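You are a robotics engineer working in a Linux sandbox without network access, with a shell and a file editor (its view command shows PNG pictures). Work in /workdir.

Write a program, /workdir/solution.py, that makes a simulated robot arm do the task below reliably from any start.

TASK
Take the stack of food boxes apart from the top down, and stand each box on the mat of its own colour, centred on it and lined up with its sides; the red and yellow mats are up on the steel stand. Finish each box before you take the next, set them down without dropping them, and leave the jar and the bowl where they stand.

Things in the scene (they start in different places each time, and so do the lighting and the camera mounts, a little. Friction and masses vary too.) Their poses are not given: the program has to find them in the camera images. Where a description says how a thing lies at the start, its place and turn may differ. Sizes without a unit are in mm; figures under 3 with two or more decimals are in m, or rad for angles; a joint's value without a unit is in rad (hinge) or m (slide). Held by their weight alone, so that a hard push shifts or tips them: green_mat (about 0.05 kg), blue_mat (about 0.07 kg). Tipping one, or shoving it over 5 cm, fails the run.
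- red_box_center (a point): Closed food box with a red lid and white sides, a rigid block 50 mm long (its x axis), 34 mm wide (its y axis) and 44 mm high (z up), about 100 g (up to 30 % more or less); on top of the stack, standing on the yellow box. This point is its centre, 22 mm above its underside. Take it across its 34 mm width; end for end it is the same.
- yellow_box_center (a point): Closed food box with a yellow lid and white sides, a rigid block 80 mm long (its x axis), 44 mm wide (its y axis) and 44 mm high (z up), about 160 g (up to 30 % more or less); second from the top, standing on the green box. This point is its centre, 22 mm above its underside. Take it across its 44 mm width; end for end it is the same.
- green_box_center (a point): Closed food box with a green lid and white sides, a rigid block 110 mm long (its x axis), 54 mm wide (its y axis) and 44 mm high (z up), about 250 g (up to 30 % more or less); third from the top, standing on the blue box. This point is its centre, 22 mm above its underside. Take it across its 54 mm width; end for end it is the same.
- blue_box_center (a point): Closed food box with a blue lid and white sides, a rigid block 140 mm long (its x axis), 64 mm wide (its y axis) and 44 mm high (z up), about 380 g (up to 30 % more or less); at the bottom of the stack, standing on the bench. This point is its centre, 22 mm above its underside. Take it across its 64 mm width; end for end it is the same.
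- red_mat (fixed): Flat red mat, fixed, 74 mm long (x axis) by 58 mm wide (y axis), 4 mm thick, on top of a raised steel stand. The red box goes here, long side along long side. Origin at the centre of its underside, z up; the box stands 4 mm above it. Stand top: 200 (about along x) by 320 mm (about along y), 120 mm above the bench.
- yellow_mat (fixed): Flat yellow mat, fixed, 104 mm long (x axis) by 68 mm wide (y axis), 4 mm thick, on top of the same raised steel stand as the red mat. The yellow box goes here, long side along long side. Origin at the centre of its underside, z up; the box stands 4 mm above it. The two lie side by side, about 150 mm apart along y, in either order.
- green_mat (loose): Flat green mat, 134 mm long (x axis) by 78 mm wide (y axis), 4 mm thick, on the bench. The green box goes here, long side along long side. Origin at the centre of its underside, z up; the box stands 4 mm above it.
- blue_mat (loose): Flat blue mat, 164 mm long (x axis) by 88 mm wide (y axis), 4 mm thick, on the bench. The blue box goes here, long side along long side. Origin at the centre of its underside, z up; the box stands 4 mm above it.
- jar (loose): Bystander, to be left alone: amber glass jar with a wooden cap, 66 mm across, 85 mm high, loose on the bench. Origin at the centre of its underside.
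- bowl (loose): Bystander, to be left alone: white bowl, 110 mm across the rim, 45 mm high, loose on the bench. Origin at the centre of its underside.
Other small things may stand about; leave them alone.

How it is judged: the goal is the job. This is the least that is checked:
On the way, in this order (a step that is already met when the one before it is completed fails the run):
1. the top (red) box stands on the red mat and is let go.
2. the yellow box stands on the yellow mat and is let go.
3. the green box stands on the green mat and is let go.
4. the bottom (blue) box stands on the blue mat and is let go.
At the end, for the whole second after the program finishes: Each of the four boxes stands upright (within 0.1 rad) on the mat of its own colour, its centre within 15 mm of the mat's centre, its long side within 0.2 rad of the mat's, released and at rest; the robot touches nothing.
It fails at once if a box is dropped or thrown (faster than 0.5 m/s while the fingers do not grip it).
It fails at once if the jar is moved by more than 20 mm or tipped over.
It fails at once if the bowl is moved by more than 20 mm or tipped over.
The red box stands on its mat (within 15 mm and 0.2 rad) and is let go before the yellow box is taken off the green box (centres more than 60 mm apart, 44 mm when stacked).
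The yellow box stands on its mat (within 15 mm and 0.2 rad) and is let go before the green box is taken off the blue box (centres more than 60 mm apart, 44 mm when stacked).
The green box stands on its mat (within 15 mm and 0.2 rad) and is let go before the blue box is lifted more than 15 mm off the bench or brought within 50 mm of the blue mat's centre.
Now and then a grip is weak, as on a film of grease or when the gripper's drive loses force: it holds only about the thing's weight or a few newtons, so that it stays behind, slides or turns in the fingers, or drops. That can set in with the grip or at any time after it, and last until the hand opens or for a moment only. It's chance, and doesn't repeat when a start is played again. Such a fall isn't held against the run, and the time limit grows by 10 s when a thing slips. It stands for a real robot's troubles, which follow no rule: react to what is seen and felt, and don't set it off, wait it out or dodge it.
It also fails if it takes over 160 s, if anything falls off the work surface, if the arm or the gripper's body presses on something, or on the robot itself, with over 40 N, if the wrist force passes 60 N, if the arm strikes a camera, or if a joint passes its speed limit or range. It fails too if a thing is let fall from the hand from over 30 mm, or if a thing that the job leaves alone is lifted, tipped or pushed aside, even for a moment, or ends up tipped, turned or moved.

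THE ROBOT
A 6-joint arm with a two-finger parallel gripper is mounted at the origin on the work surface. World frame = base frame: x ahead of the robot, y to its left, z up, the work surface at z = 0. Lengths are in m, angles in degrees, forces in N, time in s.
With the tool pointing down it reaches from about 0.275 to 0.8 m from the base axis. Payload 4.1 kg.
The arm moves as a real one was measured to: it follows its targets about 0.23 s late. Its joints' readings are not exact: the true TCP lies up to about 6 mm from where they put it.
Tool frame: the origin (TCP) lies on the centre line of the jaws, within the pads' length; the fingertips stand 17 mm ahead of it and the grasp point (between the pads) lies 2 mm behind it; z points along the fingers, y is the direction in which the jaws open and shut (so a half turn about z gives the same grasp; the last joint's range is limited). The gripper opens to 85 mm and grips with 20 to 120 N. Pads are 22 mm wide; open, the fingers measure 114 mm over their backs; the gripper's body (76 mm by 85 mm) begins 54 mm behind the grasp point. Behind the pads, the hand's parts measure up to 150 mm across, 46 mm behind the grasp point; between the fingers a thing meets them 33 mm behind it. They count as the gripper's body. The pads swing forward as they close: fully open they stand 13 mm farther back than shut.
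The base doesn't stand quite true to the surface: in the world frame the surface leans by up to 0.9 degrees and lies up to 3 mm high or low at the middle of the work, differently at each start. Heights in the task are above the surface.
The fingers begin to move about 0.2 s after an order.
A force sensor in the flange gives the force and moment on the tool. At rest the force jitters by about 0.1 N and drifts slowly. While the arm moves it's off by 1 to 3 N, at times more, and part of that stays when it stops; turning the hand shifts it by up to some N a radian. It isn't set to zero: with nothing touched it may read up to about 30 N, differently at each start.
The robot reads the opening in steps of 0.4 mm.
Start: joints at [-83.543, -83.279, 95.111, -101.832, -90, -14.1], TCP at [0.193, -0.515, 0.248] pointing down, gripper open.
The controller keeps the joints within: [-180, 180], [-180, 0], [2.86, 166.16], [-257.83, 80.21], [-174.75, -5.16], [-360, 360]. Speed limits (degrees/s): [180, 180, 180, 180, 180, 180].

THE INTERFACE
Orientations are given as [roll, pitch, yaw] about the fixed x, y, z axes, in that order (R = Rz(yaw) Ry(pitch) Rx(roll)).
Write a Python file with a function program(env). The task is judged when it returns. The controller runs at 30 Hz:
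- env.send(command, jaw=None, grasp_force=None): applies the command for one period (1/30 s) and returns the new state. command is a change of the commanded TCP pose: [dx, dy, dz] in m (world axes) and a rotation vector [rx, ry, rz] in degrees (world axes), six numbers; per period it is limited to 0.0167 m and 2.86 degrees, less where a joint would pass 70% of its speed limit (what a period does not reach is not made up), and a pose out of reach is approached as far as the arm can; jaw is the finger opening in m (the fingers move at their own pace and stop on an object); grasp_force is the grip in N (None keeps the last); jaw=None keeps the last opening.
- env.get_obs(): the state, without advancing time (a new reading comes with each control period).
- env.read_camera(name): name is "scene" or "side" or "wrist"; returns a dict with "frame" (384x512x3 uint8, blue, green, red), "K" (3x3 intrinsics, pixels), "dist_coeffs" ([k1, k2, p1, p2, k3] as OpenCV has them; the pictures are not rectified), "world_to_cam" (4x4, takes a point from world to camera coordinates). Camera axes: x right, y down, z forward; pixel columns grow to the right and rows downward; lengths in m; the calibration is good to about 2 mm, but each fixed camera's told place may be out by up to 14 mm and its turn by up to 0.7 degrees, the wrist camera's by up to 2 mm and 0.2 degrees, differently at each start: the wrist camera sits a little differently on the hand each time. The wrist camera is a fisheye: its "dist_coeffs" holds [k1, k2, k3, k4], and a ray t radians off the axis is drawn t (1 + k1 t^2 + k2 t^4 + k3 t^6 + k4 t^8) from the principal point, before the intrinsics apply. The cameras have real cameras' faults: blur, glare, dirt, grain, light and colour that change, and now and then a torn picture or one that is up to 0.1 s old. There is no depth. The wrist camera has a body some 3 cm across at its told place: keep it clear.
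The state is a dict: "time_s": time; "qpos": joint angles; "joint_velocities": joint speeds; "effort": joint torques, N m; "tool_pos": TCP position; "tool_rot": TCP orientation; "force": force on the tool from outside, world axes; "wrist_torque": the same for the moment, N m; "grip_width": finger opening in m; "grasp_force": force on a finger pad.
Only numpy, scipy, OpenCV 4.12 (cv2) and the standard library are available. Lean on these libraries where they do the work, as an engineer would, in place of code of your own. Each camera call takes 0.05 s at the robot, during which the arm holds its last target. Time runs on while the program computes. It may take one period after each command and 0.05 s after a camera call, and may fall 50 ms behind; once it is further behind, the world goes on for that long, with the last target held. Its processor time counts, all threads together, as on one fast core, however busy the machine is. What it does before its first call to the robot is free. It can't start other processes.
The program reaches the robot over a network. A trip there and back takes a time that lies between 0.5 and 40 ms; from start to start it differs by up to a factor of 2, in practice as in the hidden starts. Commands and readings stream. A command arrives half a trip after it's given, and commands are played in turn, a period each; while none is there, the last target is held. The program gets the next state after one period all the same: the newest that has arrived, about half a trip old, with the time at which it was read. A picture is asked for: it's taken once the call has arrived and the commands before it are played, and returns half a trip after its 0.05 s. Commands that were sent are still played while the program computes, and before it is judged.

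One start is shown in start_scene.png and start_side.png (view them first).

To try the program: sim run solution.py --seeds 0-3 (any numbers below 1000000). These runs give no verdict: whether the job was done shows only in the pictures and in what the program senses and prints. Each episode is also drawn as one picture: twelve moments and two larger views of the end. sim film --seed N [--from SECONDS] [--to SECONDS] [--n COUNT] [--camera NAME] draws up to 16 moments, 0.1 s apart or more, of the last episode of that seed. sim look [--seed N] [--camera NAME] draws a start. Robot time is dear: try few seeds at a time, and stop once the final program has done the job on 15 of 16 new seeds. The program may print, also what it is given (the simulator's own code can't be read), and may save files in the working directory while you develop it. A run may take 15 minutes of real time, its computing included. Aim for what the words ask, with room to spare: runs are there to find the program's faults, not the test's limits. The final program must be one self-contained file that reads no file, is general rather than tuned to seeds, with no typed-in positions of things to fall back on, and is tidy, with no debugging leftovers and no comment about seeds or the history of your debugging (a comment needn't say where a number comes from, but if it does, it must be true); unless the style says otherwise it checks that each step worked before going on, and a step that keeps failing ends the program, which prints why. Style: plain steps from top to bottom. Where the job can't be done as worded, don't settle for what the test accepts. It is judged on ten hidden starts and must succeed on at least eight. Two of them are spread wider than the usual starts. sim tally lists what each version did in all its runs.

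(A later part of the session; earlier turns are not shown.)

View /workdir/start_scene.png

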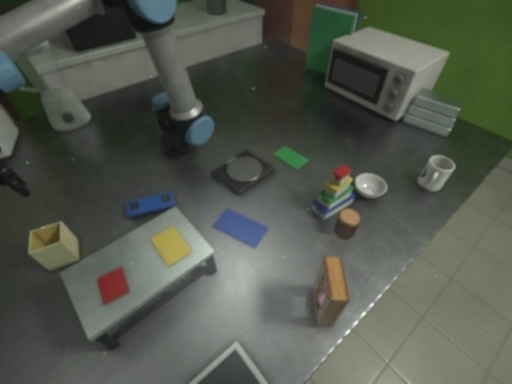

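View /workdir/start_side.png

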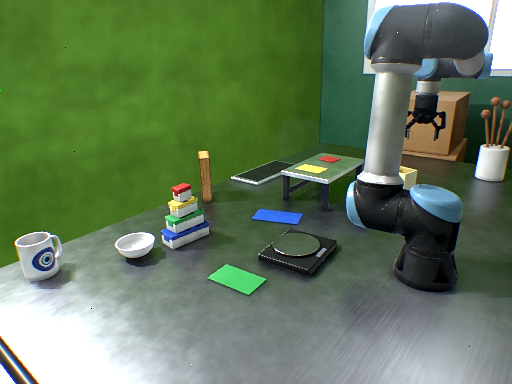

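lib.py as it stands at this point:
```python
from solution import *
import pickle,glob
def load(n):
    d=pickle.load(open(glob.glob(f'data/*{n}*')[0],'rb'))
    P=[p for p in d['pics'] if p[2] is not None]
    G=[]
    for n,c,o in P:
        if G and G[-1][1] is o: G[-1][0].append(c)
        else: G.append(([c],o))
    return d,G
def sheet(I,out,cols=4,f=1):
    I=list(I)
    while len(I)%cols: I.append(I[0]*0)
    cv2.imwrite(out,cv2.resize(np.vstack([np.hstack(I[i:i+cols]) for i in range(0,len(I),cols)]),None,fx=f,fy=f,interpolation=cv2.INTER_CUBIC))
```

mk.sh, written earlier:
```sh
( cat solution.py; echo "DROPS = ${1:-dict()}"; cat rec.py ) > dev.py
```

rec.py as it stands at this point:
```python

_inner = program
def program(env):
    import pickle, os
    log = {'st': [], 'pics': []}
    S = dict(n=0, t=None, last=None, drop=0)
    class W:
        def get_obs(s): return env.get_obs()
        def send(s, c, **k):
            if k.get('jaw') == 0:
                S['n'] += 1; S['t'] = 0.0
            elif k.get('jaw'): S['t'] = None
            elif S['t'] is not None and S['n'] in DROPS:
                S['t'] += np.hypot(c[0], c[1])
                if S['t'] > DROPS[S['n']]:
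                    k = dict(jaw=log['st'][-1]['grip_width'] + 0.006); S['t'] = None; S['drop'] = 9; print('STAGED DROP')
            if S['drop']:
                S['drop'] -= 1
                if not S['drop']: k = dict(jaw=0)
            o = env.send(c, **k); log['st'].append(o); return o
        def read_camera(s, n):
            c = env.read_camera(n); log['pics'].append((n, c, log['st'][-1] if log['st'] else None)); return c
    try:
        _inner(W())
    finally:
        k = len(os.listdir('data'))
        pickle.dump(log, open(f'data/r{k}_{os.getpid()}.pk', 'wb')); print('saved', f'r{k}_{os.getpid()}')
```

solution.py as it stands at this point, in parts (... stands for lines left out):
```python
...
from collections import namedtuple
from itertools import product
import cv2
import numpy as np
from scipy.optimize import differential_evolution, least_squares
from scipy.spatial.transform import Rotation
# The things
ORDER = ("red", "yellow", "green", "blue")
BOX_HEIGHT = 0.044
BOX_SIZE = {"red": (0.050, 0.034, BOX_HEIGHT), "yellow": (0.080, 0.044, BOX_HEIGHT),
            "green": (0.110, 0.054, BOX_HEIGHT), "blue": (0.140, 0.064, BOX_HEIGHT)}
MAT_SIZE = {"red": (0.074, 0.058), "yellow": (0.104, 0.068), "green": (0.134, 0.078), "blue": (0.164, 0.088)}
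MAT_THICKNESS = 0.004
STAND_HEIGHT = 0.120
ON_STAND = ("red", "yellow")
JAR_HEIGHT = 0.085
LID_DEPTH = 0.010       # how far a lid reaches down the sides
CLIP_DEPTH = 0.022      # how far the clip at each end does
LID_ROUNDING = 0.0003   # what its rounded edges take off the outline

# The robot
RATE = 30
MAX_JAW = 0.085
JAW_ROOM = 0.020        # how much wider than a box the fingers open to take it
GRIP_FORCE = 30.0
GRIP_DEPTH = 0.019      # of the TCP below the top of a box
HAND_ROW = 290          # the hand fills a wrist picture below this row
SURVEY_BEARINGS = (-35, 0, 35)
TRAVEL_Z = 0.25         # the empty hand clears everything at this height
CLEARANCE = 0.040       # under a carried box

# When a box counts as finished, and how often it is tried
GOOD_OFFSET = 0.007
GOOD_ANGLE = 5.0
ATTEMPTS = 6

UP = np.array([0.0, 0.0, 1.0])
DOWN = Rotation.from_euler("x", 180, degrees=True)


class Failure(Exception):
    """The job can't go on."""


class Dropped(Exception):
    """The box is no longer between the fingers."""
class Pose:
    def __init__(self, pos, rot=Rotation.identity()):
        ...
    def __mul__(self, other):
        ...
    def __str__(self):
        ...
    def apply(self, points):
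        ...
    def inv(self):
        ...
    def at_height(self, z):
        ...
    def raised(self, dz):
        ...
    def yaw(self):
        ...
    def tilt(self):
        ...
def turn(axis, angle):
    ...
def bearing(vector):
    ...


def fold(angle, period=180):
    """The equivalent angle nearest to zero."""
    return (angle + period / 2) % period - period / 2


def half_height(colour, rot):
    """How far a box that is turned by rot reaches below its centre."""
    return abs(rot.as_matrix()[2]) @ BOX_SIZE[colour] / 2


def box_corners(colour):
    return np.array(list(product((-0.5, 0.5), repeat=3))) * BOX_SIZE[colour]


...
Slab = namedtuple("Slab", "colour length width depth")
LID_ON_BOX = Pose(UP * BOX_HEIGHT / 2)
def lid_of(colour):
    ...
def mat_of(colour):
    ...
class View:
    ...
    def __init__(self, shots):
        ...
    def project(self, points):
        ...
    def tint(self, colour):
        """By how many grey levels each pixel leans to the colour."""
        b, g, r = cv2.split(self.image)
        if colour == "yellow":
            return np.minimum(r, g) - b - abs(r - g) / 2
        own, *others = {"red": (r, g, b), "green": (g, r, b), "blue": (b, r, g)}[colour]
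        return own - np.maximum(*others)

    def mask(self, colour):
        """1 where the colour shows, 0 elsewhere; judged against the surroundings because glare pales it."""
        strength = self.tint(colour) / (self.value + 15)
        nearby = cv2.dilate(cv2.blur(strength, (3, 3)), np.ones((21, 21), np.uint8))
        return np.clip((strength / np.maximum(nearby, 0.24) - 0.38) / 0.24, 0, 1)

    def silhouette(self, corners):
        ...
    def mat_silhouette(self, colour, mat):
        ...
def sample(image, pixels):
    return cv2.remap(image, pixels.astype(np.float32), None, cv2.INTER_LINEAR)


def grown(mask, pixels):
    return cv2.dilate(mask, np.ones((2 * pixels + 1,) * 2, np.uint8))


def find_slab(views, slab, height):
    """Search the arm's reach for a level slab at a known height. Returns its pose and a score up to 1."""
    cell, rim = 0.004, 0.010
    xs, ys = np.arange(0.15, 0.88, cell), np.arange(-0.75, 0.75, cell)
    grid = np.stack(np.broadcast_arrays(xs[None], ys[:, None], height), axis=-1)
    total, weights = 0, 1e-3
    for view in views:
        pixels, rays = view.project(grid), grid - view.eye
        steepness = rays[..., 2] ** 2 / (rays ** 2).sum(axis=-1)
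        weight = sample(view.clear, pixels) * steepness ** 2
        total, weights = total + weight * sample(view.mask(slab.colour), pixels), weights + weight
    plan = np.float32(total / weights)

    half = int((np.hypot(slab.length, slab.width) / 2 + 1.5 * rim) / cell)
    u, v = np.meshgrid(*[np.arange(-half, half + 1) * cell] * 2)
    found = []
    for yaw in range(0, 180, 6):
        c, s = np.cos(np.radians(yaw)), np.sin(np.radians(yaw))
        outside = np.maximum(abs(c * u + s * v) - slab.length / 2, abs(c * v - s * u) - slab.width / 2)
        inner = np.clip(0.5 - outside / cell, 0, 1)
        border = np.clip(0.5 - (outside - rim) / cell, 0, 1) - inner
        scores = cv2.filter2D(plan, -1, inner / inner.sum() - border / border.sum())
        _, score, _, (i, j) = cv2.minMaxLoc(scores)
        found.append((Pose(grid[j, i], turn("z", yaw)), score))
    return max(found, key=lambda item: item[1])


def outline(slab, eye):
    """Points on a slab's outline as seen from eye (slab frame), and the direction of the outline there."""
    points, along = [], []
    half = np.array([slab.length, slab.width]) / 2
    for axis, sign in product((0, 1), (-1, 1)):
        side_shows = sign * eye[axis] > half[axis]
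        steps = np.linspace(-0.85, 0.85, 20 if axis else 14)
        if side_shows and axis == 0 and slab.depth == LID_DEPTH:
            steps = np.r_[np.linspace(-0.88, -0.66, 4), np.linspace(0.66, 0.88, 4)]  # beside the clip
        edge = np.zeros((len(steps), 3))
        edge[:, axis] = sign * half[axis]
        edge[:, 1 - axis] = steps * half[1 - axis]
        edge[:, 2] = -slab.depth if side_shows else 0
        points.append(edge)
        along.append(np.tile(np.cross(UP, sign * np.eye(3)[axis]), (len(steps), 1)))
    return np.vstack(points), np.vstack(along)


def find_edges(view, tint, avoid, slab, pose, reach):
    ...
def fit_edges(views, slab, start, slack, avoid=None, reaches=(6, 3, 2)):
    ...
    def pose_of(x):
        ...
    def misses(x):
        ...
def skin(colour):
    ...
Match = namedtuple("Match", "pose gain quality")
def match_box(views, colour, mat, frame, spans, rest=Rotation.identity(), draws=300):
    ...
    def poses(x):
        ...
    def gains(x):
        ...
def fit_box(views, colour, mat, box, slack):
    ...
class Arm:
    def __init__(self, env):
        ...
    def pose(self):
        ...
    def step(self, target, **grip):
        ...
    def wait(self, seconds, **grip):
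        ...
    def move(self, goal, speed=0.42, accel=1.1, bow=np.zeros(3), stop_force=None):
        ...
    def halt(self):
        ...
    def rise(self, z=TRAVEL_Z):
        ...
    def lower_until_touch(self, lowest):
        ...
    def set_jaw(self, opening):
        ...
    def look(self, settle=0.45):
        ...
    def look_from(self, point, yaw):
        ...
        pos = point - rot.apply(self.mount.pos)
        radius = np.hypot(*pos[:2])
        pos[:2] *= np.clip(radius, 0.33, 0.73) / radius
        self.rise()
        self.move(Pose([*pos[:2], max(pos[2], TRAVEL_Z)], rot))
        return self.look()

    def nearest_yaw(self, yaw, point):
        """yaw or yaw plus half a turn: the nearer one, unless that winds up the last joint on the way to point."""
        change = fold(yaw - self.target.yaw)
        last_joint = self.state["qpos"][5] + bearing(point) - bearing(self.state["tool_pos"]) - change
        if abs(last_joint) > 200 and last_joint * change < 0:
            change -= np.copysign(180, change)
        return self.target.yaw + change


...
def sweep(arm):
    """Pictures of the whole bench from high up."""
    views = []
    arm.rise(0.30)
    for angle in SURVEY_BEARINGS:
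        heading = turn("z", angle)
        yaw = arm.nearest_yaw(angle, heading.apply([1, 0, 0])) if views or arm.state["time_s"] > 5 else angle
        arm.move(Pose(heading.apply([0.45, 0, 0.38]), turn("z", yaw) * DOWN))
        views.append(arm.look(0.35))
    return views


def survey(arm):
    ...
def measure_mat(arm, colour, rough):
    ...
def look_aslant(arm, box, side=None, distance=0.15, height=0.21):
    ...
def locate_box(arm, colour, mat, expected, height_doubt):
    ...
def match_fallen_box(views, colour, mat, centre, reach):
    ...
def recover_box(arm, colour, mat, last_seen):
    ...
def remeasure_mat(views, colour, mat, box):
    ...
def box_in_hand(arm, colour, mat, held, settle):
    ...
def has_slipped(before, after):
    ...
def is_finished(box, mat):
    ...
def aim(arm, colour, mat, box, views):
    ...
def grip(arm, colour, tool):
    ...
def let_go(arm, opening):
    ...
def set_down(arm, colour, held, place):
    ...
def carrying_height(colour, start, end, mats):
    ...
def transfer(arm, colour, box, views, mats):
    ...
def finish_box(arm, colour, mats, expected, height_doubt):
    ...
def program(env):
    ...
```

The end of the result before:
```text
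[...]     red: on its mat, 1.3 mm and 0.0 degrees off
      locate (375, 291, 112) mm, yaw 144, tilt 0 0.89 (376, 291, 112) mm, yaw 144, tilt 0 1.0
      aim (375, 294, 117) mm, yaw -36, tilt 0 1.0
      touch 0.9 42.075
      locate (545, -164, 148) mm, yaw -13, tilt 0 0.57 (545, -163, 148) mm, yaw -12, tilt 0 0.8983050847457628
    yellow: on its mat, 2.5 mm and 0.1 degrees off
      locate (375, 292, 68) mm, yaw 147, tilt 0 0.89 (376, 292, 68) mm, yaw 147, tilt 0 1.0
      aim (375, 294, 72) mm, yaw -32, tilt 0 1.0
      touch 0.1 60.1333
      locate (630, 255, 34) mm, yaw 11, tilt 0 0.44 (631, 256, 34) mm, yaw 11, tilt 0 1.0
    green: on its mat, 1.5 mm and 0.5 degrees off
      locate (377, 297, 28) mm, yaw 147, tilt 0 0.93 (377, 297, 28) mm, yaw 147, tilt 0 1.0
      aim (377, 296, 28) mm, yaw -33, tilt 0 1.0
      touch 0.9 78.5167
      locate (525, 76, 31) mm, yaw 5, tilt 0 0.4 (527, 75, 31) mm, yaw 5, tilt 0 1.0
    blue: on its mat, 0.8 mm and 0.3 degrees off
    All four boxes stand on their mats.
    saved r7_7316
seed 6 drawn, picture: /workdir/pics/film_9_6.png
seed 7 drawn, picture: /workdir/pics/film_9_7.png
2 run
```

```bash
cd /workdir; sed -i "s/S\['n'\] += 1; S\['t'\] = 0.0/S['n'] += S['t'] is None; S['t'] = 0.0/" rec.py; sh mk.sh "{1:0.25,3:0.3,5:0.12}"; sim run dev.py --seeds 6-7 | grep -v "hand \| mat (" 
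```

```text
seed 6: ran (46.15 s, 5.23 s of it while the program computed)
  peaks (forces smoothed over 0.04 s; joint_speed as a share of its limit): {'wrist_N': 3.97, 'joint_speed': 0.38}
  printed:
    {'red mat': ('(542, -254, 124) mm, yaw 174, tilt 0', 0.8), 'yellow mat': ('(522, -414, 124) mm, yaw 12, tilt 0', 0.8), 'green mat': ('(678, 170, 4) mm, yaw 24, tilt 0', 0.73), 'blue mat': ('(502, -58, 4) mm, yaw 30, tilt 0', 0.77), 'stack': ('(534, 282, 176) mm, yaw 84, tilt 0', 0.79)}
      locate (537, 280, 158) mm, yaw 83, tilt 0 0.86 (537, 279, 158) mm, yaw 83, tilt 0 0.7258064516129032
      aim (534, 281, 161) mm, yaw 83, tilt 0 1.0
    STAGED DROP
    red: the box fell (567, -60, 194) mm, yaw 25, tilt 180 18.4083
      fallen [('(743, -197, 170) mm, yaw -105, tilt 22', np.float64(0.0), np.float64(0.0)), ('(659, 45, 27) mm, yaw -12, tilt 108', np.float64(0.0048), np.float64(0.61)), ('(722, -127, 168) mm, yaw -133, tilt 96', np.float64(0.0), np.float64(0.0)), ('(654, 53, 31) mm, yaw 73, tilt 155', np.float64(0.0022), np.float64(0.59))]
      fallen [('(820, 104, 74) mm, yaw 67, tilt 25', np.float64(0.001), np.float64(0.04)), ('(793, 114, 150) mm, yaw -137, tilt 72', np.float64(0.0059), np.float64(0.25)), ('(762, 121, 188) mm, yaw -27, tilt 110', np.float64(0.0057), np.float64(0.22)), ('(655, 27, 122) mm, yaw -89, tilt 176', np.float64(0.0024), np.float64(0.47))]
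      fallen [('(712, -658, 184) mm, yaw -169, tilt 24', np.float64(0.0), np.float64(0.0)), ('(753, -655, 179) mm, yaw 11, tilt 89', np.float64(0.0), np.float64(0.0)), ('(272, -4, 176) mm, yaw -146, tilt 77', np.float64(0.0), np.float64(0.0)), ('(820, -670, 94) mm, yaw 12, tilt 145', np.float64(-0.0003), np.float64(-0.75))]
      fallen [('(892, -837, 12) mm, yaw 45, tilt 35', np.float64(-0.0028), np.float64(-0.97)), ('(892, -838, 30) mm, yaw 45, tilt 125', np.float64(-0.0002), np.float64(-0.71)), ('(892, -837, 30) mm, yaw 140, tilt 125', np.float64(-0.0003), np.float64(-0.72)), ('(561, -515, 6) mm, yaw -98, tilt 175', np.float64(0.0), np.float64(0.0))]
      fallen [('(419, -679, 178) mm, yaw -10, tilt 20', np.float64(0.0), np.float64(0.0)), ('(724, -691, 160) mm, yaw 55, tilt 122', np.float64(0.0), np.float64(0.0)), ('(434, -668, 168) mm, yaw -71, tilt 72', np.float64(0.0), np.float64(0.0)), ('(528, -381, -10) mm, yaw -27, tilt 176', np.float64(-0.0007), np.float64(-0.87))]
    Stopped: can't find the red box
    saved r10_19503
seed 7: ran (46.48 s, 5.12 s of it while the program computed)
  peaks (forces smoothed over 0.04 s; joint_speed as a share of its limit): {'wrist_N': 4.1, 'joint_speed': 0.46}
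  printed:
    {'red mat': ('(562, -326, 124) mm, yaw 12, tilt 0', 0.86), 'yellow mat': ('(550, -166, 124) mm, yaw 168, tilt 0', 0.85), 'green mat': ('(630, 258, 4) mm, yaw 12, tilt 0', 0.79), 'blue mat': ('(526, 74, 4) mm, yaw 6, tilt 0', 0.78), 'stack': ('(374, 294, 176) mm, yaw 138, tilt 0', 0.84)}
      locate (373, 287, 149) mm, yaw 139, tilt 0 0.86 (374, 287, 149) mm, yaw 138, tilt 0 1.0
      aim (373, 296, 160) mm, yaw -42, tilt 0 1.0
    STAGED DROP
    red: the box fell (517, -23, 190) mm, yaw -15, tilt 180 19.7
      fallen [('(673, -168, 162) mm, yaw 159, tilt 15', np.float64(0.0), np.float64(0.0)), ('(646, -186, 163) mm, yaw 51, tilt 117', np.float64(0.0), np.float64(0.0)), ('(650, -190, 152) mm, yaw 98, tilt 107', np.float64(0.0), np.float64(0.0)), ('(407, -105, -10) mm, yaw -56, tilt 176', np.float64(-0.0009), np.float64(-0.9))]
      fallen [('(558, -329, 91) mm, yaw -1, tilt 15', np.float64(0.0002), np.float64(0.2)), ('(560, -281, 116) mm, yaw 5, tilt 108', np.float64(0.0003), np.float64(0.22)), ('(585, -298, 98) mm, yaw -137, tilt 81', np.float64(-0.0003), np.float64(-0.15)), ('(653, -298, -10) mm, yaw -9, tilt 178', np.float64(-0.0005), np.float64(-0.84))]
      fallen [('(714, -656, 185) mm, yaw 6, tilt 24', np.float64(0.0), np.float64(0.0)), ('(740, -652, 175) mm, yaw 18, tilt 71', np.float64(0.0), np.float64(0.0)), ('(261, -29, 174) mm, yaw 122, tilt 76', np.float64(0.0), np.float64(0.0)), ('(820, -670, 95) mm, yaw -167, tilt 145', np.float64(-0.0003), np.float64(-0.75))]
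      fallen [('(886, -482, 189) mm, yaw -80, tilt 5', np.float64(0.0), np.float64(0.0)), ('(883, -490, 158) mm, yaw 101, tilt 92', np.float64(0.0), np.float64(0.0)), ('(863, -495, 179) mm, yaw 28, tilt 84', np.float64(0.0), np.float64(0.0)), ('(552, -489, -10) mm, yaw 23, tilt 180', np.float64(-0.0), np.float64(-0.19))]
      fallen [('(1066, -661, 29) mm, yaw -130, tilt 35', np.float64(-0.0025), np.float64(-0.96)), ('(1065, -662, 30) mm, yaw 51, tilt 125', np.float64(-0.0002), np.float64(-0.66)), ('(1066, -662, 30) mm, yaw 138, tilt 125', np.float64(-0.0002), np.float64(-0.66)), ('(712, -337, 25) mm, yaw 79, tilt 172', np.float64(0.0), np.float64(0.0))]
    Stopped: can't find the red box
    saved r9_19504
seed 6 drawn, picture: /workdir/pics/film_11_6.png
seed 7 drawn, picture: /workdir/pics/film_11_7.png
2 run
```

```bash
cd /workdir; python3 -c "
from lib import *
I=[]
for n in ('19503','19504'):
  d,G=load(n); print(len(G)); I+=[g[0][0]['frame'] for g in G[8:11]]
sheet(I,'pics/a.png',3,1.2)
"; sim film --seed 6 --from 17.6 --to 19.2 --n 16 --camera side
```

View /workdir/pics/a.png

```text
19
19
picture: /workdir/pics/part_0_6.png
```

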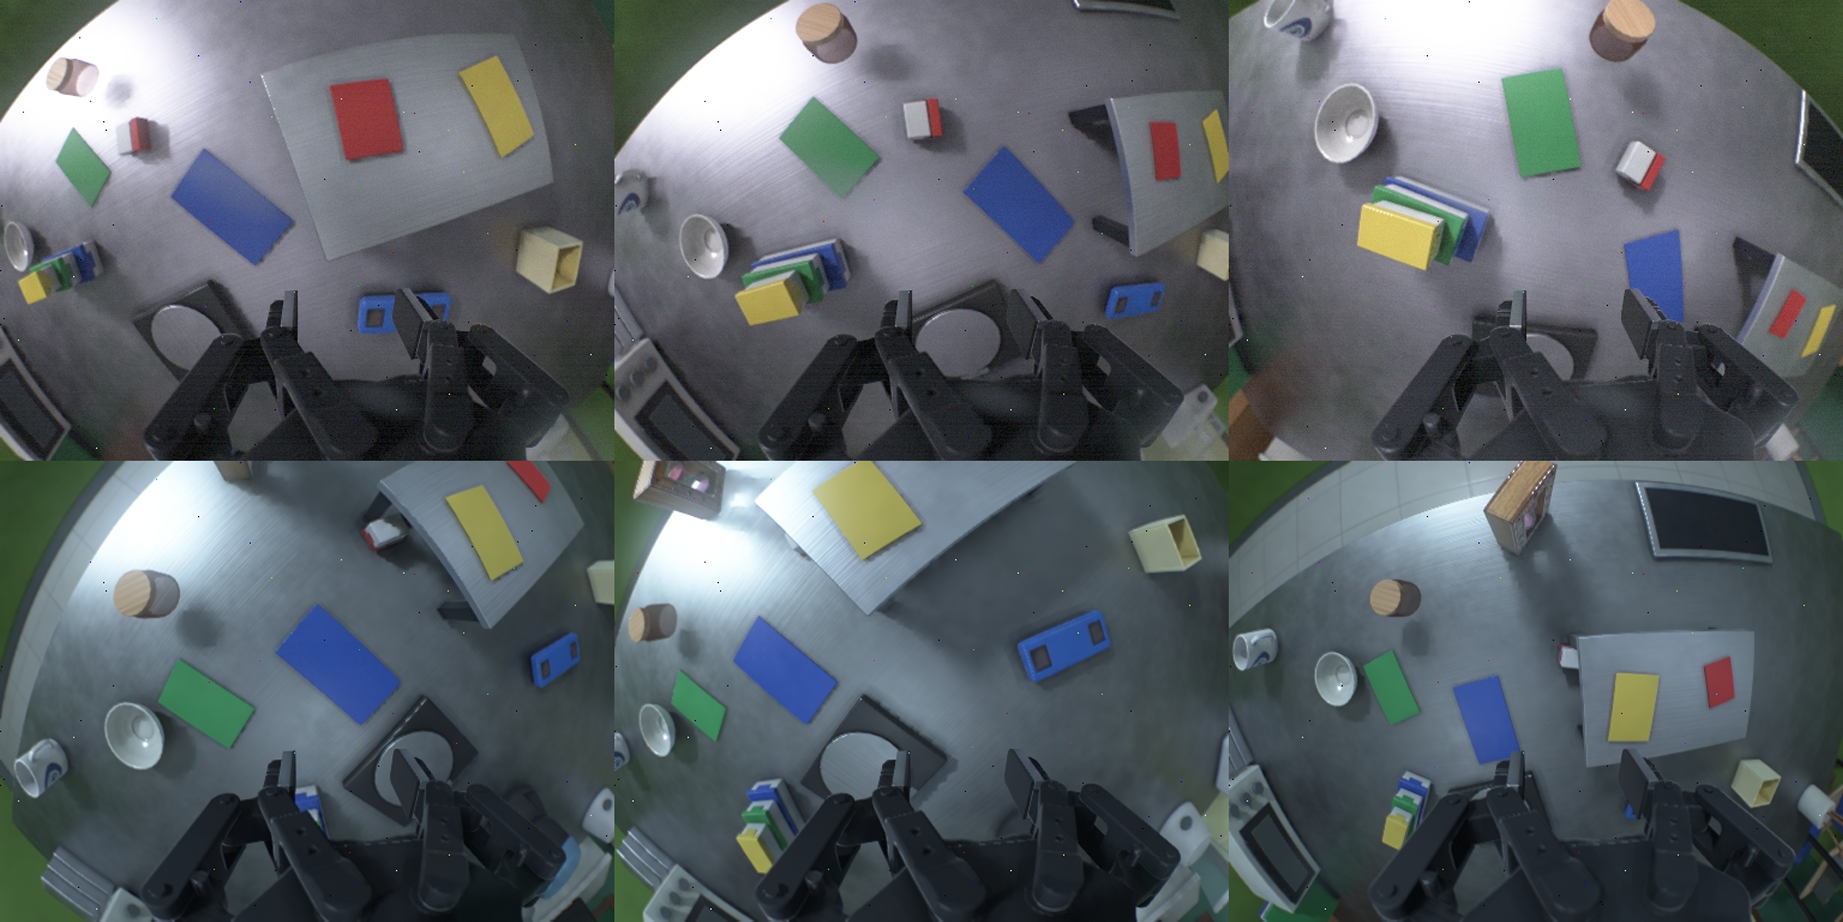

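```bash
cd /workdir; cat > ev.py <<'E'
from lib import *
import sys,os
for f in sorted(glob.glob('data/r*'),key=os.path.getmtime)[-int(sys.argv[1]):]:
    st=pickle.load(open(f,'rb'))['st']; F=np.array([o['grasp_force'] for o in st]);t=np.array([o['time_s'] for o in st]);Z=np.array([o['tool_pos'][2] for o in st])
    out=[];t0=None
    for i in range(1,len(F)-6):
        if F[i]>15 and F[max(0,i-8):i].max()<1: t0=t[i];z0=Z[i]
        if t0 and t[i]-t0>1.1 and abs(F[i]-F[i-1])>1.8 and F[i:i+4].max()>1: out.append('%.1f(+%.1f):%.0f'%(t[i],t[i]-t0,F[i]))
    print(f,out)
E
python3 ev.py 10
cat > t6.py <<'E'
from lib import *
I=[]
for n in ('3809','3810','15679','15678','15680','15681','19503','19504'):
    d,G=load(n); v=View(G[9 if n[:3]=='195' else 1][0]); b,g,r=cv2.split(v.image)
    s0=(r-np.maximum(g,b))/(v.value+15); s1=(r-np.maximum(g,b)-1.5*np.maximum(g-b,0))/(v.value+15)
    I+=[v.image.astype('u1')[:260],cv2.cvtColor(np.clip(s1*600,0,255).astype('u1'),8)[:260]]
sheet(I,'pics/a.png',4,.9)
E
python3 t6.py
```

View /workdir/pics/a.png

```text
data/r1_3810.pk []
data/r2_3809.pk []
data/r3_15678.pk ['18.6(+1.9):17', '18.6(+1.9):12', '18.7(+2.0):38', '56.6(+1.5):35']
data/r4_15679.pk []
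data/r5_15681.pk []
data/r6_15680.pk ['74.3(+2.3):33', '74.3(+2.3):38']
data/r7_7316.pk ['35.0(+18.7):31']
data/r8_7315.pk []
data/r9_19504.pk []
data/r10_19503.pk []
```

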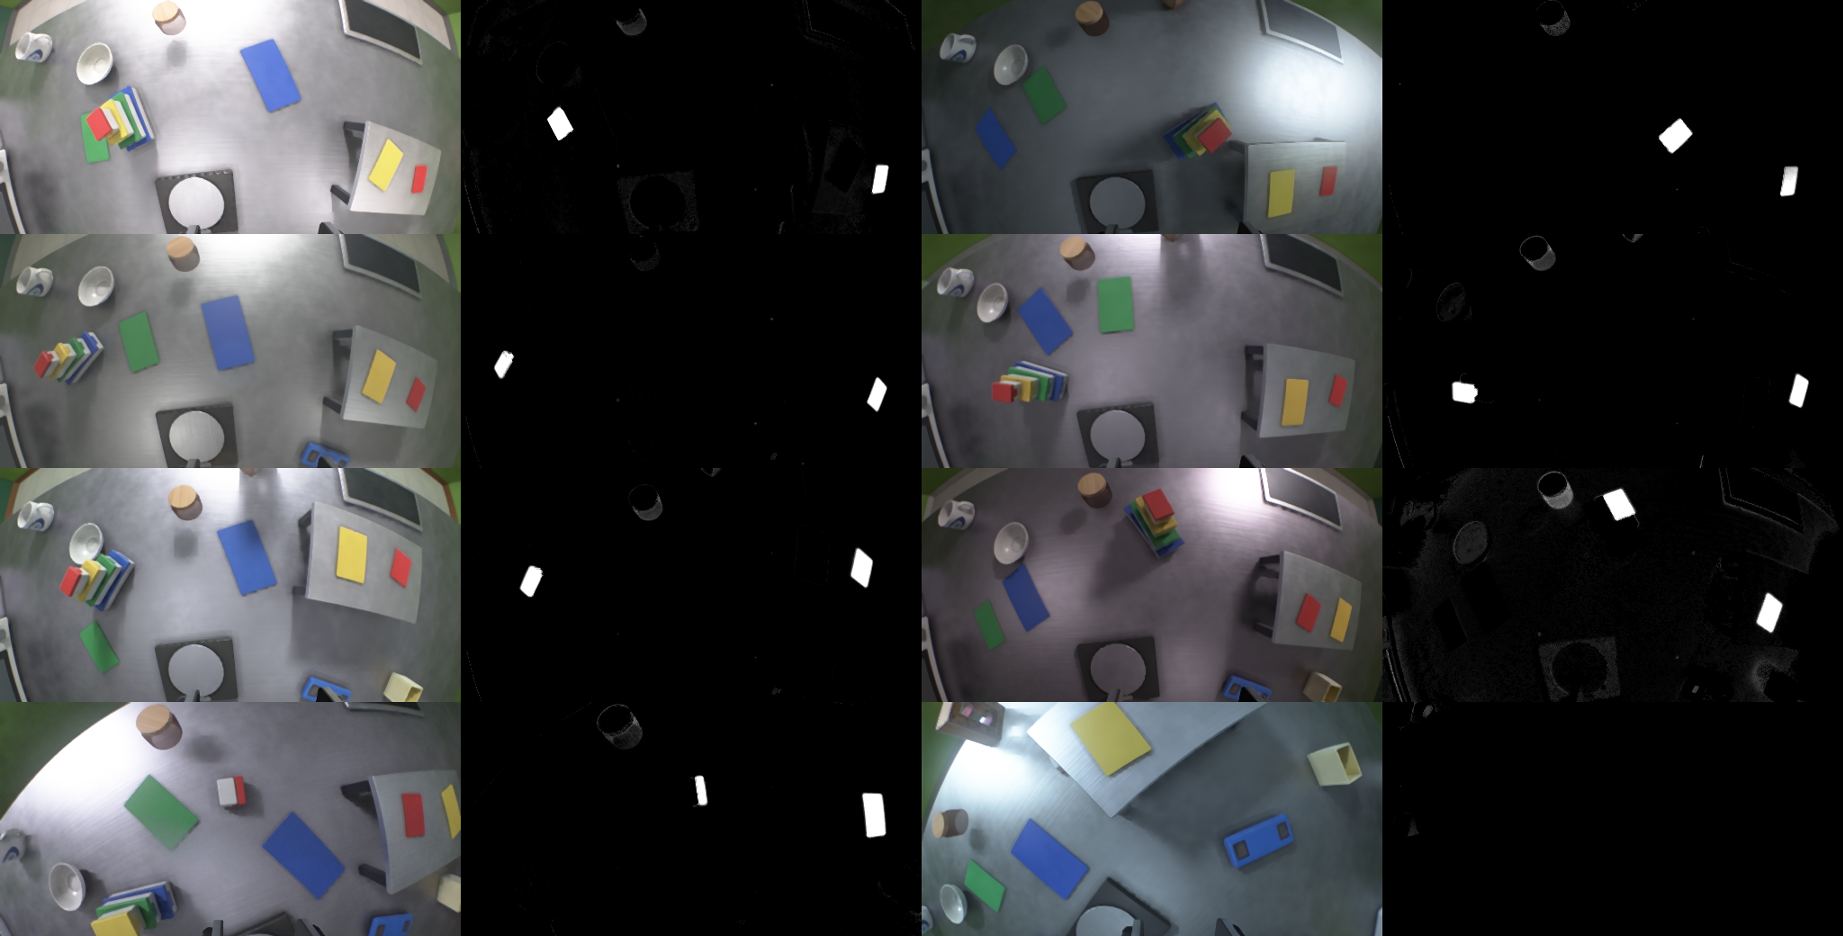

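```bash
cd /workdir; cp solution.py v2.py; python3 - <<'E'
s=open('/workdir/solution.py').read()
def rep(a,b):
    global s
    assert s.count(a)==1,(a,s.count(a))
    s=s.replace(a,b)
rep('''        own, *others = {"red": (r, g, b), "green": (g, r, b), "blue": (b, r, g)}[colour]
        return own - np.maximum(*others)
''','''        if colour == "red":
            return r - np.maximum(g, b) - np.maximum(g - b, 0)  # not the amber jar
        return g - np.maximum(r, b) if colour == "green" else b - np.maximum(r, g)
''')
rep("np.maximum(nearby, 0.24)","np.maximum(nearby, 0.28)")
rep('''STAND_HEIGHT = 0.120
''','''STAND_HEIGHT = 0.120
STAND_SIZE = (0.200, 0.320, STAND_HEIGHT)
''')
rep('''GRIP_FORCE =''','''WIDEST_GRIP = 0.070
GRIP_FORCE =''')
rep('''DOWN = Rotation.from_euler("x", 180, degrees=True)
''','''DOWN = Rotation.from_euler("x", 180, degrees=True)
CUBE_TURNS = Rotation.create_group("O")
''')
rep('''def half_height(colour, rot):
    """How far a box that is turned by rot reaches below its centre."""
    return abs(rot.as_matrix()[2]) @ BOX_SIZE[colour] / 2
''','''def extent(colour, direction):
    """The size of a box along a direction given in its own frame."""
    return abs(direction) @ BOX_SIZE[colour]


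def half_height(colour, rot):
    return extent(colour, rot.inv().apply(UP)) / 2


def hand_down(pos, yaw):
    return Pose(pos, turn("z", yaw) * DOWN)
''')
rep('''def find_slab(views, slab, height):
    """Search the arm's reach for a level slab at a known height. Returns its pose and a score up to 1."""
    cell, rim = 0.004, 0.010
    xs, ys = np.arange(0.15, 0.88, cell), np.arange(-0.75, 0.75, cell)
    grid = np.stack(np.broadcast_arrays(xs[None], ys[:, None], height), axis=-1)
    total, weights = 0, 1e-3
    for view in views:
        pixels, rays = view.project(grid), grid - view.eye
        steepness = rays[..., 2] ** 2 / (rays ** 2).sum(axis=-1)
        weight = sample(view.clear, pixels) * steepness ** 2
        total, weights = total + weight * sample(view.mask(slab.colour), pixels), weights + weight
    plan = np.float32(total / weights)

''','''def plan_view(views, images, height, cell):
    """A grid over the arm's reach at one height, and the mean of what the images show at its points."""
    xs, ys = np.arange(0.15, 0.88, cell), np.arange(-0.75, 0.75, cell)
    grid = np.stack(np.broadcast_arrays(xs[None], ys[:, None], height), axis=-1)
    total, weights = 0, 1e-3
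    for view, image in zip(views, images):
        pixels, rays = view.project(grid), grid - view.eye
        steepness = rays[..., 2] ** 2 / (rays ** 2).sum(axis=-1)
        weight = sample(view.clear, pixels) * steepness ** 2
        total, weights = total + weight * sample(image, pixels), weights + weight
    return grid, np.float32(total / weights)


def find_slab(views, slab, height):
    """Search for a level slab at a known height. Returns its pose and a score up to 1."""
    cell, rim = 0.004, 0.010
    grid, plan = plan_view(views, [view.mask(slab.colour) for view in views], height, cell)
''')
rep('''def outline(slab, eye):''','''def traces(views, colour, mat, earlier=None):
    """Points, best first, where the views agree that something of the colour lies, or that its mat is covered.

    What already showed in the earlier views from the same places is left out.
    """
    images = []
    for k, view in enumerate(views):
        seen, known = view.mask(colour), view.mat_silhouette(colour, mat)
        covered = (1 - seen) * (1 - grown(1 - known, 6))
        if earlier:
            known = np.maximum(known, earlier[k].mask(colour))
        image = cv2.medianBlur(seen * (1 - grown(known, 4)) + covered, 3)
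        images.append(np.sqrt(cv2.GaussianBlur(image, (0, 0), 6)))
    grids, votes = zip(*[plan_view(views, images, height, 0.008) for height in np.arange(0.02, 0.19, 0.02)])
    points, votes = np.reshape(grids, (-1, 3)), np.ravel(votes)
    votes[np.hypot(*points[:, :2].T) > 0.85] = 0
    peaks = []
    while len(peaks) < 5 and votes.max() > 0.15:
        peaks.append(points[votes.argmax()])
        votes[np.linalg.norm((points - peaks[-1])[:, :2], axis=1) < 0.12] = 0
    return peaks


def outline(slab, eye):''')
rep('''        yaw = arm.nearest_yaw(angle, heading.apply([1, 0, 0])) if views or arm.state["time_s"] > 5 else angle
        arm.move(Pose(heading.apply([0.45, 0, 0.38]), turn("z", yaw) * DOWN))
''','''        arm.move(hand_down(heading.apply([0.45, 0, 0.38]), angle))
''')
a=s.index('    def nearest_yaw')
s=s[:a]+'''    def last_joint(self, yaws, point):
        """The last joint's angle once the hand has turned through yaws in turn and gone to point."""
        turned = fold(np.diff([self.pose().yaw, *yaws]), 360).sum()
        return self.state["qpos"][5] + bearing(point) - bearing(self.state["tool_pos"]) - turned

    def nearest_yaw(self, yaw, point):
        """yaw or yaw plus half a turn: the nearer one, unless that winds up the last joint on the way to point."""
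        return min(yaw, yaw + 180, key=lambda yaw: abs(fold(yaw - self.target.yaw, 360))
                   + 5 * max(0, abs(self.last_joint([yaw], point)) - MAX_WIND))


# ------------------------------------------------------------------------------- finding things

class Scene:
    """What is known so far: the first pictures of the bench, and the poses of the mats and boxes by colour."""

    def __init__(self, views, mats, boxes):
        self.views, self.mats, self.boxes = views, mats, boxes

    def blocks(self, but):
        """Pose and size of the stand and of all boxes but one."""
        first, second = (self.mats[colour].pos for colour in ON_STAND)
        yaw = fold(bearing(first - second) - 90) / 2  # between the line of the mats and the y axis
        stand = Pose((first + second) / 2, turn("z", yaw)).raised(-STAND_HEIGHT / 2)
        return [(stand, STAND_SIZE)] + [(box, BOX_SIZE[name]) for name, box in self.boxes.items() if name != but]


def sweep(arm):
    """Pictures of the whole bench from high up."""
    arm.rise(0.30)
    if abs(arm.state["qpos"][5]) > 50:
        arm.move(hand_down(arm.target.pos, arm.target.yaw + np.clip(arm.state["qpos"][5], -175, 175)))
    views = []
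    for angle in SURVEY_BEARINGS:
        arm.move(hand_down(turn("z", angle).apply([0.45, 0, 0.38]), angle))
        views.append(arm.look(0.35))
    return views


def survey(arm):
    """Find the mats and the stack roughly."""
    wanted = {f"{colour} mat": (mat_of(colour), MAT_THICKNESS + STAND_HEIGHT * (colour in ON_STAND)) for colour in ORDER}
    wanted["stack"] = (lid_of(ORDER[0]), len(ORDER) * BOX_HEIGHT)
    for _ in range(2):
        views = sweep(arm)
        found = {name: find_slab(views, *wanted[name]) for name in wanted}
        print({name: (str(pose), round(score, 2)) for name, (pose, score) in found.items()}) #DBG
        missing = [name for name, (_, score) in found.items() if score < 0.35]
        if not missing:
            return Scene(views, {colour: found[f"{colour} mat"][0] for colour in ORDER},
                         {colour: found["stack"][0].raised(-(k + 0.5) * BOX_HEIGHT) for k, colour in enumerate(ORDER)})
    raise Failure("can't find the " + " or the ".join(missing))


def measure_mat(arm, colour, rough):
    """The exact pose of a mat, seen from straight above."""
    for height in (0.37, 0.42, 0.47):
        view = arm.look_from(rough.at_height(height).pos, rough.yaw)
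        mat, found = fit_edges([view], mat_of(colour), rough, (0.01, 0.01, 0.01, 0.1, 0.1, 10), reaches=(10, 5, 2.5))
        print("  mat", mat, found) #DBG
        if found > 0.7 and abs(mat.pos[2] - rough.pos[2]) < 0.025:
            return mat
    raise Failure(f"can't make out the edges of the {colour} mat")


def remeasure_mat(views, colour, mat, box):
    """The pose of a mat from those of its edges that the box leaves in sight: a loose one may have shifted."""
    avoid = [grown(view.silhouette(box.apply(box_corners(colour))), 7) for view in views]
    moved, found = fit_edges(views, mat_of(colour), mat, (0.01, 0.01, 0.0005, 0.1, 0.1, 5), avoid, (10, 5, 2.5))
    print("  remat", moved, found) #DBG
    return moved if found > 0.6 else mat


def locate_box(arm, colour, mat, expected, height_doubt):
    """Look for a box that should lie as expected. Returns its pose and the pictures, or None.

    The camera looks down past one corner, so that the white sides set the box off from its mat.
    """
    yaw = min(expected.yaw - 35, expected.yaw + 35, key=lambda yaw: abs(fold(yaw - arm.target.yaw)))
    aside, above = turn("z", yaw).apply([0, 0.15, 0]), expected.pos + 0.21 * UP
    for point in sorted([above + aside, above - aside], key=lambda point: abs(np.hypot(*point[:2]) - 0.55)):
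        view = arm.look_from(point, yaw)
        spans = (0.03, 0.03, height_doubt, 0, 0, 30)
        box, _, quality = match_box([view], colour, mat, Pose(expected.pos), spans, expected.rot)
        found = quality + 0.3
        if box.tilt < 10:
            box, found = fit_box([view], colour, mat, box, (0.01, 0.01, 0.0003, 0.1, 0.1, 10))
        print("  locate", box, round(quality, 2), round(found, 2)) #DBG
        if quality > 0.2 and found > 0.6 and quality + found > 1.1:
            return box, [view]
    return None


def match_fallen_box(views, colour, mat, centre):
    """The best match for a box near centre that may lie on any face, or lean on something."""
    reach = BOX_SIZE[colour][0] / 4 + 0.025
    faces = Rotation.identity(), turn("x", 90), turn("y", 90), turn("x", 180)
    matches = [match_box(views, colour, mat, Pose(centre), (reach, reach, 0.035, 0, 0, 190), face, 700) for face in faces]
    level = max(matches, key=lambda match: match.gain)
    leaning = match_box(views, colour, mat, Pose(level.pose.pos), (0.015, 0.015, 0.015, 40, 40, 15), level.pose.rot)
    print("  fallen", [(str(m.pose), float(round(m.gain, 4)), float(round(m.quality, 2))) for m in matches + [leaning]]) #DBG
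    return leaning if leaning.gain > 1.15 * level.gain else level


def search_box(arm, colour, scene):
    """Search the whole bench for a box. Returns its pose and the pictures."""
    mat = scene.mats[colour]
    for guess in [*traces(sweep(arm), colour, mat, scene.views)[:2], scene.boxes[colour].pos]:
        yaw = bearing(guess)
        views = [arm.look_from(guess + turn("z", yaw).apply(offset), yaw)
                 for offset in ([0.06, 0.14, 0.25], [-0.11, 0, 0.25], [0.06, -0.14, 0.25])]
        centre = next((point for point in traces(views, colour, mat) if np.linalg.norm(point - guess) < 0.1), guess)
        print("  guess", guess, centre) #DBG
        box, gain, quality = match_fallen_box(views, colour, mat, centre)
        if quality > 0.4 and gain > 0.001:
            print(f"{colour}: found at {box}")
            return box, views
    raise Failure(f"can't find the {colour} box")


def box_in_hand(arm, colour, mat, held, settle):
    """The pose of the box in the tool frame, where it was last at held. Between the pads it can slide and pitch."""
    view = arm.look(settle)
    tool = view.from_world.inv() * arm.mount.inv()
    slack = (0.005, 0.002, 0.005, 0.1, 3, 0.1)
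    box, found = fit_box([view], colour, mat, tool * held, slack)
    print("  hand", (tool.inv() * box).pos.round(4), round((tool.inv() * box * Pose([0,0,0],DOWN)).tilt, 1), round(found, 2), round(arm.state["grasp_force"]), arm.state["time_s"]) #DBG
    if found < 0.75 or has_slipped(held, tool.inv() * box):
        match = match_box([view], colour, mat, tool * Pose(0.018 * UP), (0.025, 0.002, 0.020, 0, 50, 0), held.rot)
        other, other_found = fit_box([view], colour, mat, match.pose, slack)
        print("  hand2", (tool.inv() * other).pos.round(4), round((tool.inv() * other * Pose([0,0,0],DOWN)).tilt, 1), round(other_found, 2), match.quality) #DBG
        if match.quality < 0.3 and found < 0.5:
            raise Dropped
        if other_found > found:
            box = other
    return tool.inv() * box


def has_slipped(before, after):
    change = before.inv() * after
    return np.linalg.norm(change.pos) > 0.006 or change.tilt > 7


# ---------------------------------------------------------------------------- choosing the grip

# held: the box in the tool frame; width: the box between the pads; place: where the box is put down.
Plan = namedtuple("Plan", "held width place")


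def rolls_needed(colour, rot):
    """How many quarter rolls it takes to get a box lid up."""
    x, y, z = rot.inv().apply(UP)
    if z > 0.7:
        return 0
    return 1 if abs(x) > 0.7 or (abs(y) > 0.7 and BOX_SIZE[colour][0] <= WIDEST_GRIP) else 2


def place_yaw(colour, rot, mat):
    """The turn that lines a box up with its mat or, if it must still be rolled, lets it roll across the arm."""
    if not rolls_needed(colour, rot):
        return mat.yaw - bearing(rot.apply([1, 0, 0]))
    x, y, z = rot.as_matrix().T
    roll_axis = y if abs(y[2]) < 0.7 else x if BOX_SIZE[colour][0] <= WIDEST_GRIP else z
    return bearing(mat.pos) - bearing(roll_axis)


def hand_clearance(arm, tool, width, blocks):
    """How near the open hand comes to the blocks on its way in to the pose tool."""
    finger = width / 2 + JAW_ROOM / 2 + 0.014
    rings = [(0.011, finger, 0.012), (0.015, finger, -0.020), (0.020, 0.075, -0.048), (0.038, 0.043, -0.056)]
    points = [(i * x, j * y, z) for x, y, z in rings for i, j in product((-1, 1), repeat=2)]
    points += list(arm.mount.pos + 0.018 * np.vstack([np.eye(3), -np.eye(3)]))
    points = tool.apply(np.vstack([np.array(points) - back * UP for back in np.arange(0, 0.16, 0.025)]))
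    return min([1.0] + [(abs(pose.inv().apply(points)) - np.array(size) / 2).max(axis=1).min() for pose, size in blocks])


def choose_plan(arm, colour, box, mat, blocks):
    """The best way to take a box and put it on its mat.

    An upright box is taken from above. One that has tumbled is first brought to its mat, where there is room,
    and then rolled over there: taken with the hand leaning one way and put down with it leaning the other.
    """
    at_mat = np.linalg.norm((box.pos - mat.pos)[:2]) < 0.03
    highest = (box.rot * CUBE_TURNS).apply(UP)[:, 2].max()
    options = []
    for face in CUBE_TURNS:  # z out of the upper face, y from pad to pad
        width = extent(colour, face.apply([0, 1, 0]))
        if (box.rot * face).apply(UP)[2] < highest - 1e-6 or width > WIDEST_GRIP:
            continue
        for (lean, roll), half_turn in product(((0, 0), (30, 0), (-30, 0), (45, -90), (-45, 90)), (0, 180)):
            hand = face * turn("y", lean)
            back = extent(colour, hand.apply(UP)) / 2 - (0.026 if lean else GRIP_DEPTH)
            back = max(back, 0.006 if rolls_needed(colour, box.rot) else 0)
            held = Pose(hand.apply(back * UP), hand * DOWN).inv()
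            rot = turn("y", roll) * face.inv()
            rot = turn("z", place_yaw(colour, rot, mat) + half_turn) * rot
            place = Pose(mat.pos + half_height(colour, rot) * UP, rot)
            take, put = box * held.inv(), place * held.inv()
            wrists = [np.hypot(*tool.apply(-0.27 * UP)[:2]) for tool in (take, put)]
            if take.tilt < 125 or back > 0.025 or (lean and not 0.3 < min(wrists) <= max(wrists) < 0.78):
                continue
            room = min(hand_clearance(arm, tool, width, blocks) for tool in (take, put))
            wind = max(abs(arm.last_joint([take.yaw], take.pos)), abs(arm.last_joint([take.yaw, put.yaw], put.pos)))
            cost = (abs(fold(np.diff([arm.target.yaw, take.yaw, put.yaw]), 360)).sum() + 5 * max(0, wind - MAX_WIND)
                    + 400 * (abs(width - BOX_SIZE[colour][1]) > 0.001) + 1000 * rolls_needed(colour, rot)
                    + (300 if at_mat else 1600) * bool(lean) + 2e5 * max(0, 0.012 - room))
            options.append((cost, room, Plan(held, width, place)))
    cost, room, plan = min(options, key=lambda option: option[0], default=(0, -1, None))
    if blocks: print("  plan", cost, room, plan and (str(box * plan.held.inv()), str(plan.place * plan.held.inv()), str(plan.place), plan.width)) #DBG
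    if room < -0.015:
        raise Failure(f"the hand can't get at the {colour} box at {box}")
    return plan


# ------------------------------------------------------------------------------- handling boxes

def aim(arm, colour, mat, box, views, plan):
    """Bring the open hand near a box and measure the box again from there. Returns its pose, or None."""
    tool = box * plan.held.inv()
    arm.wait(0, jaw=min(MAX_JAW, plan.width + JAW_ROOM))
    start = tool * Pose(-UP * max(STANDOFF, 0.2 - tool.pos[2]))
    if tool.tilt < 170:
        arm.move(hand_down(start.at_height(arm.target.pos[2]).pos, tool.yaw))
        arm.move(start.at_height(arm.target.pos[2]))
    arm.move(start)
    if not arm.move(tool * Pose(-UP * STANDOFF), 0.2, stop_force=15):
        return None
    view = arm.look()
    if box.tilt < 45:
        box, _ = fit_box([*views, view], colour, mat, box, (0.01, 0.01, 0.005, 0.1, 0.1, 10))
        box, found = fit_box([view], colour, mat, box, (0.005, 0.005, 0.0003, 0.1, 0.1, 5))
    else:
        box, _, found = match_box([*views, view], colour, mat, Pose(box.pos), (0.01, 0.01, 0.006, 0, 0, 12), box.rot)
    print("  aim", box, found) #DBG
    return box if found > 0.4 else None


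def grip(arm, tool, width):
    """Close the fingers at the pose tool. True if they then hold something of the given width."""
    arm.move(tool * Pose(-UP * 0.042), 0.15)
    arm.move(tool, 0.055, stop_force=8)
    if np.linalg.norm(arm.target.pos - tool.pos) < 0.008:
        arm.wait(0.15)
        opening = arm.set_jaw(0)
        if abs(opening - width) < 0.004:
            arm.holding = opening
            return True
    let_go(arm, width + JAW_ROOM)
    return False


def let_go(arm, opening):
    arm.set_jaw(opening)
    arm.move(arm.target * Pose(-UP * 0.05), 0.2)


def carry(arm, colour, tool, scene):
    """Carry the box to above the pose tool, high enough to clear whatever may stand on the way."""
    start = arm.target
    path = np.linspace(start.pos[:2], tool.pos[:2], 30)
    tops = [JAR_HEIGHT]
    for pose, size in scene.blocks(but=colour):
        if np.linalg.norm(path - pose.pos[:2], axis=1).min() < (np.hypot(*size[:2]) + BOX_SIZE[colour][0]) / 2 + 0.03:
            tops.append(pose.pos[2] + size[2] / 2)
    hanging = max(abs(tool.pos[2] - scene.mats[colour].pos[2]), BOX_HEIGHT - GRIP_DEPTH)
    height = max(start.pos[2], max(tops) + CLEARANCE + hanging + 0.025 * (tool.tilt < 170))
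    arm.rise(height)
    if start.tilt < 170:
        arm.move(hand_down(arm.target.pos, start.yaw))

    middle = path.mean(axis=0)  # a long way bends around the arm's base
    bow = middle * (np.linalg.norm(path[[0, -1]], axis=1).mean() / np.linalg.norm(middle) - 1) / 2
    arm.move(hand_down(tool.at_height(height).pos, tool.yaw), 0.3, 0.7, np.r_[bow, 0])


def set_down(arm, tool):
    """Lower the box gently until it stands, which should be with the hand at the pose tool, and let go."""
    if arm.target.pos[2] > tool.pos[2] + 0.036:
        arm.move(tool.at_height(arm.target.pos[2]))
        arm.move(tool.raised(0.035), 0.22)
    if arm.move(tool.raised(min(0.006, arm.target.pos[2] - tool.pos[2])), 0.05, stop_force=8):
        arm.wait(0.3)
        arm.lower_until_touch(tool.pos[2] - 0.008)
    print("  touch", round((arm.pose().pos[2] - tool.pos[2]) * 1000, 1), arm.state["time_s"]) #DBG
    let_go(arm, arm.holding + 0.014)


def transfer(arm, colour, box, views, scene, strayed):
    """One try at moving a box to its mat. Returns where it should be now, or None if that is not known."""
    mat = scene.mats[colour]
    plan = choose_plan(arm, colour, box, mat, scene.blocks(but=colour) if strayed else [])
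    held = plan.held
    lid_in_sight = (held * Pose([0, 0, 0], DOWN)).rot.magnitude() < 0.1 or held.rot.apply(UP)[2] < -0.99 and plan.width == BOX_SIZE[colour][1]

    box = aim(arm, colour, mat, box, views, plan)
    if box is None or not grip(arm, box * held.inv(), plan.width):
        print(f"{colour}: no grip on the box")
        return box

    try:
        # Lift it a little and see that it comes along.
        if lid_in_sight:
            gripped = box_in_hand(arm, colour, mat, held, 0)
            arm.move(arm.target.raised(0.020), 0.1)
            lifted = box_in_hand(arm, colour, mat, gripped, 0.25)
            if has_slipped(gripped, lifted):
                print(f"{colour}: the box slips; setting it back")
                set_down(arm, box * (held * gripped.inv() * lifted).inv())
                return box
        else:
            arm.move(arm.target * Pose(-UP * 0.05), 0.1)

        # Carry it over and set it down, allowing for any slip on the way.
        carry(arm, colour, plan.place * held.inv(), scene)
        if lid_in_sight:
            arrived = box_in_hand(arm, colour, mat, lifted, 0.25)
            if has_slipped(gripped, arrived):
                print(f"{colour}: the box has shifted in the fingers")
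                held = held * gripped.inv() * arrived
        set_down(arm, plan.place * held.inv())
        return plan.place

    except Dropped:
        print(f"{colour}: the box has fallen")
        print(arm.pose(), arm.state["time_s"]) #DBG
        arm.holding = None
        arm.halt()
        below = [pose for pose in (box, plan.place) if np.linalg.norm((pose.pos - arm.target.pos)[:2]) < 0.02]
        let_go(arm, plan.width + JAW_ROOM)
        return below[0] if below else None


def finish_box(arm, colour, scene, height_doubt):
    """Work on one box until it is seen to stand on its mat. Returns the poses in which it was seen."""
    expected, sightings, strayed = scene.boxes[colour], [], False
    while True:
        seen = expected and locate_box(arm, colour, scene.mats[colour], expected, height_doubt)
        box, views = seen or search_box(arm, colour, scene)
        scene.boxes[colour], strayed, height_doubt = box, strayed or not seen, 0.001
        sightings.append(box)

        mat = scene.mats[colour]
        if np.linalg.norm((box.pos - mat.pos)[:2]) < MAT_SIZE[colour][0] / 2:
            mat = scene.mats[colour] = remeasure_mat(views, colour, mat, box)
        *offset, rise = box.pos - mat.raised(BOX_HEIGHT / 2).pos
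        offset, angle = np.hypot(*offset), abs(fold(box.yaw - mat.yaw))
        if offset < GOOD_OFFSET and angle < GOOD_ANGLE and box.tilt < GOOD_ANGLE and abs(rise) < 0.010:
            print(f"{colour}: on its mat, {offset * 1000:.1f} mm and {angle:.1f} degrees off")
            return sightings
        if len(sightings) > ATTEMPTS:
            raise Failure(f"the {colour} box is still not on its mat after {ATTEMPTS} tries")

        expected = transfer(arm, colour, box, views, scene, strayed)


def program(env):
    arm = Arm(env)
    try:
        scene = survey(arm)
        for k, colour in enumerate(ORDER):
            scene.mats[colour] = measure_mat(arm, colour, scene.mats[colour])
            in_stack, *later = finish_box(arm, colour, scene, height_doubt=0.004 if k else 0.012)

            # The next box stood right under this one.
            if k + 1 < len(ORDER):
                scene.boxes[ORDER[k + 1]] = in_stack.raised(-BOX_HEIGHT)

            # If this box went astray near a finished one, it may have knocked it.
            for done in ORDER[:k]:
                if any(np.linalg.norm(box.pos - scene.boxes[done].pos) < 0.2 for box in later[:-1]):
                    finish_box(arm, done, scene, height_doubt=0.001)
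        print("All four boxes stand on their mats.")
    except Failure as reason:
        print("Stopped:", reason)
'''
rep('''SURVEY_BEARINGS =''','''STANDOFF = 0.064        # how far short of a grip the hand stops to look again
MAX_WIND = 200          # of the last joint
SURVEY_BEARINGS =''')
rep('''(held * Pose([0, 0, 0], DOWN)).rot.magnitude() < 0.1 or held.rot.apply(UP)[2] < -0.99 and plan.width == BOX_SIZE[colour][1]''','''held.tilt > 175 and abs(plan.width - BOX_SIZE[colour][1]) < 0.001''')
rep('''        match = match_box([view], colour, mat, tool * Pose(0.018 * UP), (0.025, 0.002, 0.020, 0, 50, 0), held.rot)
''','''        match = match_box([view], colour, mat, tool * Pose(0.018 * UP), (0.025, 0.002, 0.020, 0, 50, 0), held.rot)
''')
rep("ATTEMPTS = 6","ATTEMPTS = 7")
open('/workdir/solution.py','w').write(s)
E
cat > t7.py <<'E'
from lib import *
import time
d,G=load('19503'); V=[View(g[0]) for g in G]
mat=Pose([.538,-.253,.128],turn('z',172))
print([g[1]['tool_pos'].round(2) for g in G])
t=time.time();print(traces(V[12:15],'red',mat,V[:3]),time.time()-t)
t=time.time();p=traces(V[8:11],'red',mat);print(p,time.time()-t)
t=time.time();print(match_fallen_box(V[8:11],'red',mat,p[0]).pose,time.time()-t)
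d,G=load('19504'); V=[View(g[0]) for g in G]
mat=Pose([.561,-.327,.124],turn('z',10))
print(traces(V[12:15],'red',mat,V[:3]))
E
python3 t7.py
```

```text
[array([ 0.37, -0.26,  0.38]), array([ 0.45, -0.  ,  0.38]), array([0.37, 0.26, 0.38]), array([ 0.46, -0.27,  0.25]), array([0.39, 0.31, 0.25]), array([0.54, 0.28, 0.22]), array([0.53, 0.28, 0.16]), array([0.53, 0.28, 0.18]), array([ 0.44, -0.18,  0.27]), array([0.53, 0.07, 0.27]), array([0.56, 0.13, 0.25]), array([ 0.62, -0.12,  0.25]), array([ 0.37, -0.26,  0.38]), array([ 0.45, -0.  ,  0.38]), array([0.37, 0.26, 0.38]), array([ 0.49, -0.54,  0.41]), array([ 0.5 , -0.53,  0.41]), array([ 0.45, -0.58,  0.25]), array([ 0.55, -0.48,  0.25])]
[array([0.654, 0.026, 0.04 ]), array([ 0.582, -0.078,  0.18 ]), array([0.574, 0.122, 0.18 ])] 0.18854117393493652
[array([0.646, 0.026, 0.04 ]), array([0.814, 0.082, 0.04 ])] 0.1556389331817627
  fallen [('(657, 22, 5) mm, yaw 2, tilt 0', -0.0061, -0.18), ('(653, 3, 22) mm, yaw 169, tilt 90', 0.0054, 0.35), ('(649, 5, 16) mm, yaw 76, tilt 90', 0.0016, 0.1), ('(664, 63, 19) mm, yaw -117, tilt 180', -0.0004, -0.16), ('(653, -1, 25) mm, yaw 170, tilt 105', 0.007, 0.68)]
(653, -1, 25) mm, yaw 170, tilt 105 2.280717611312866
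[]
```

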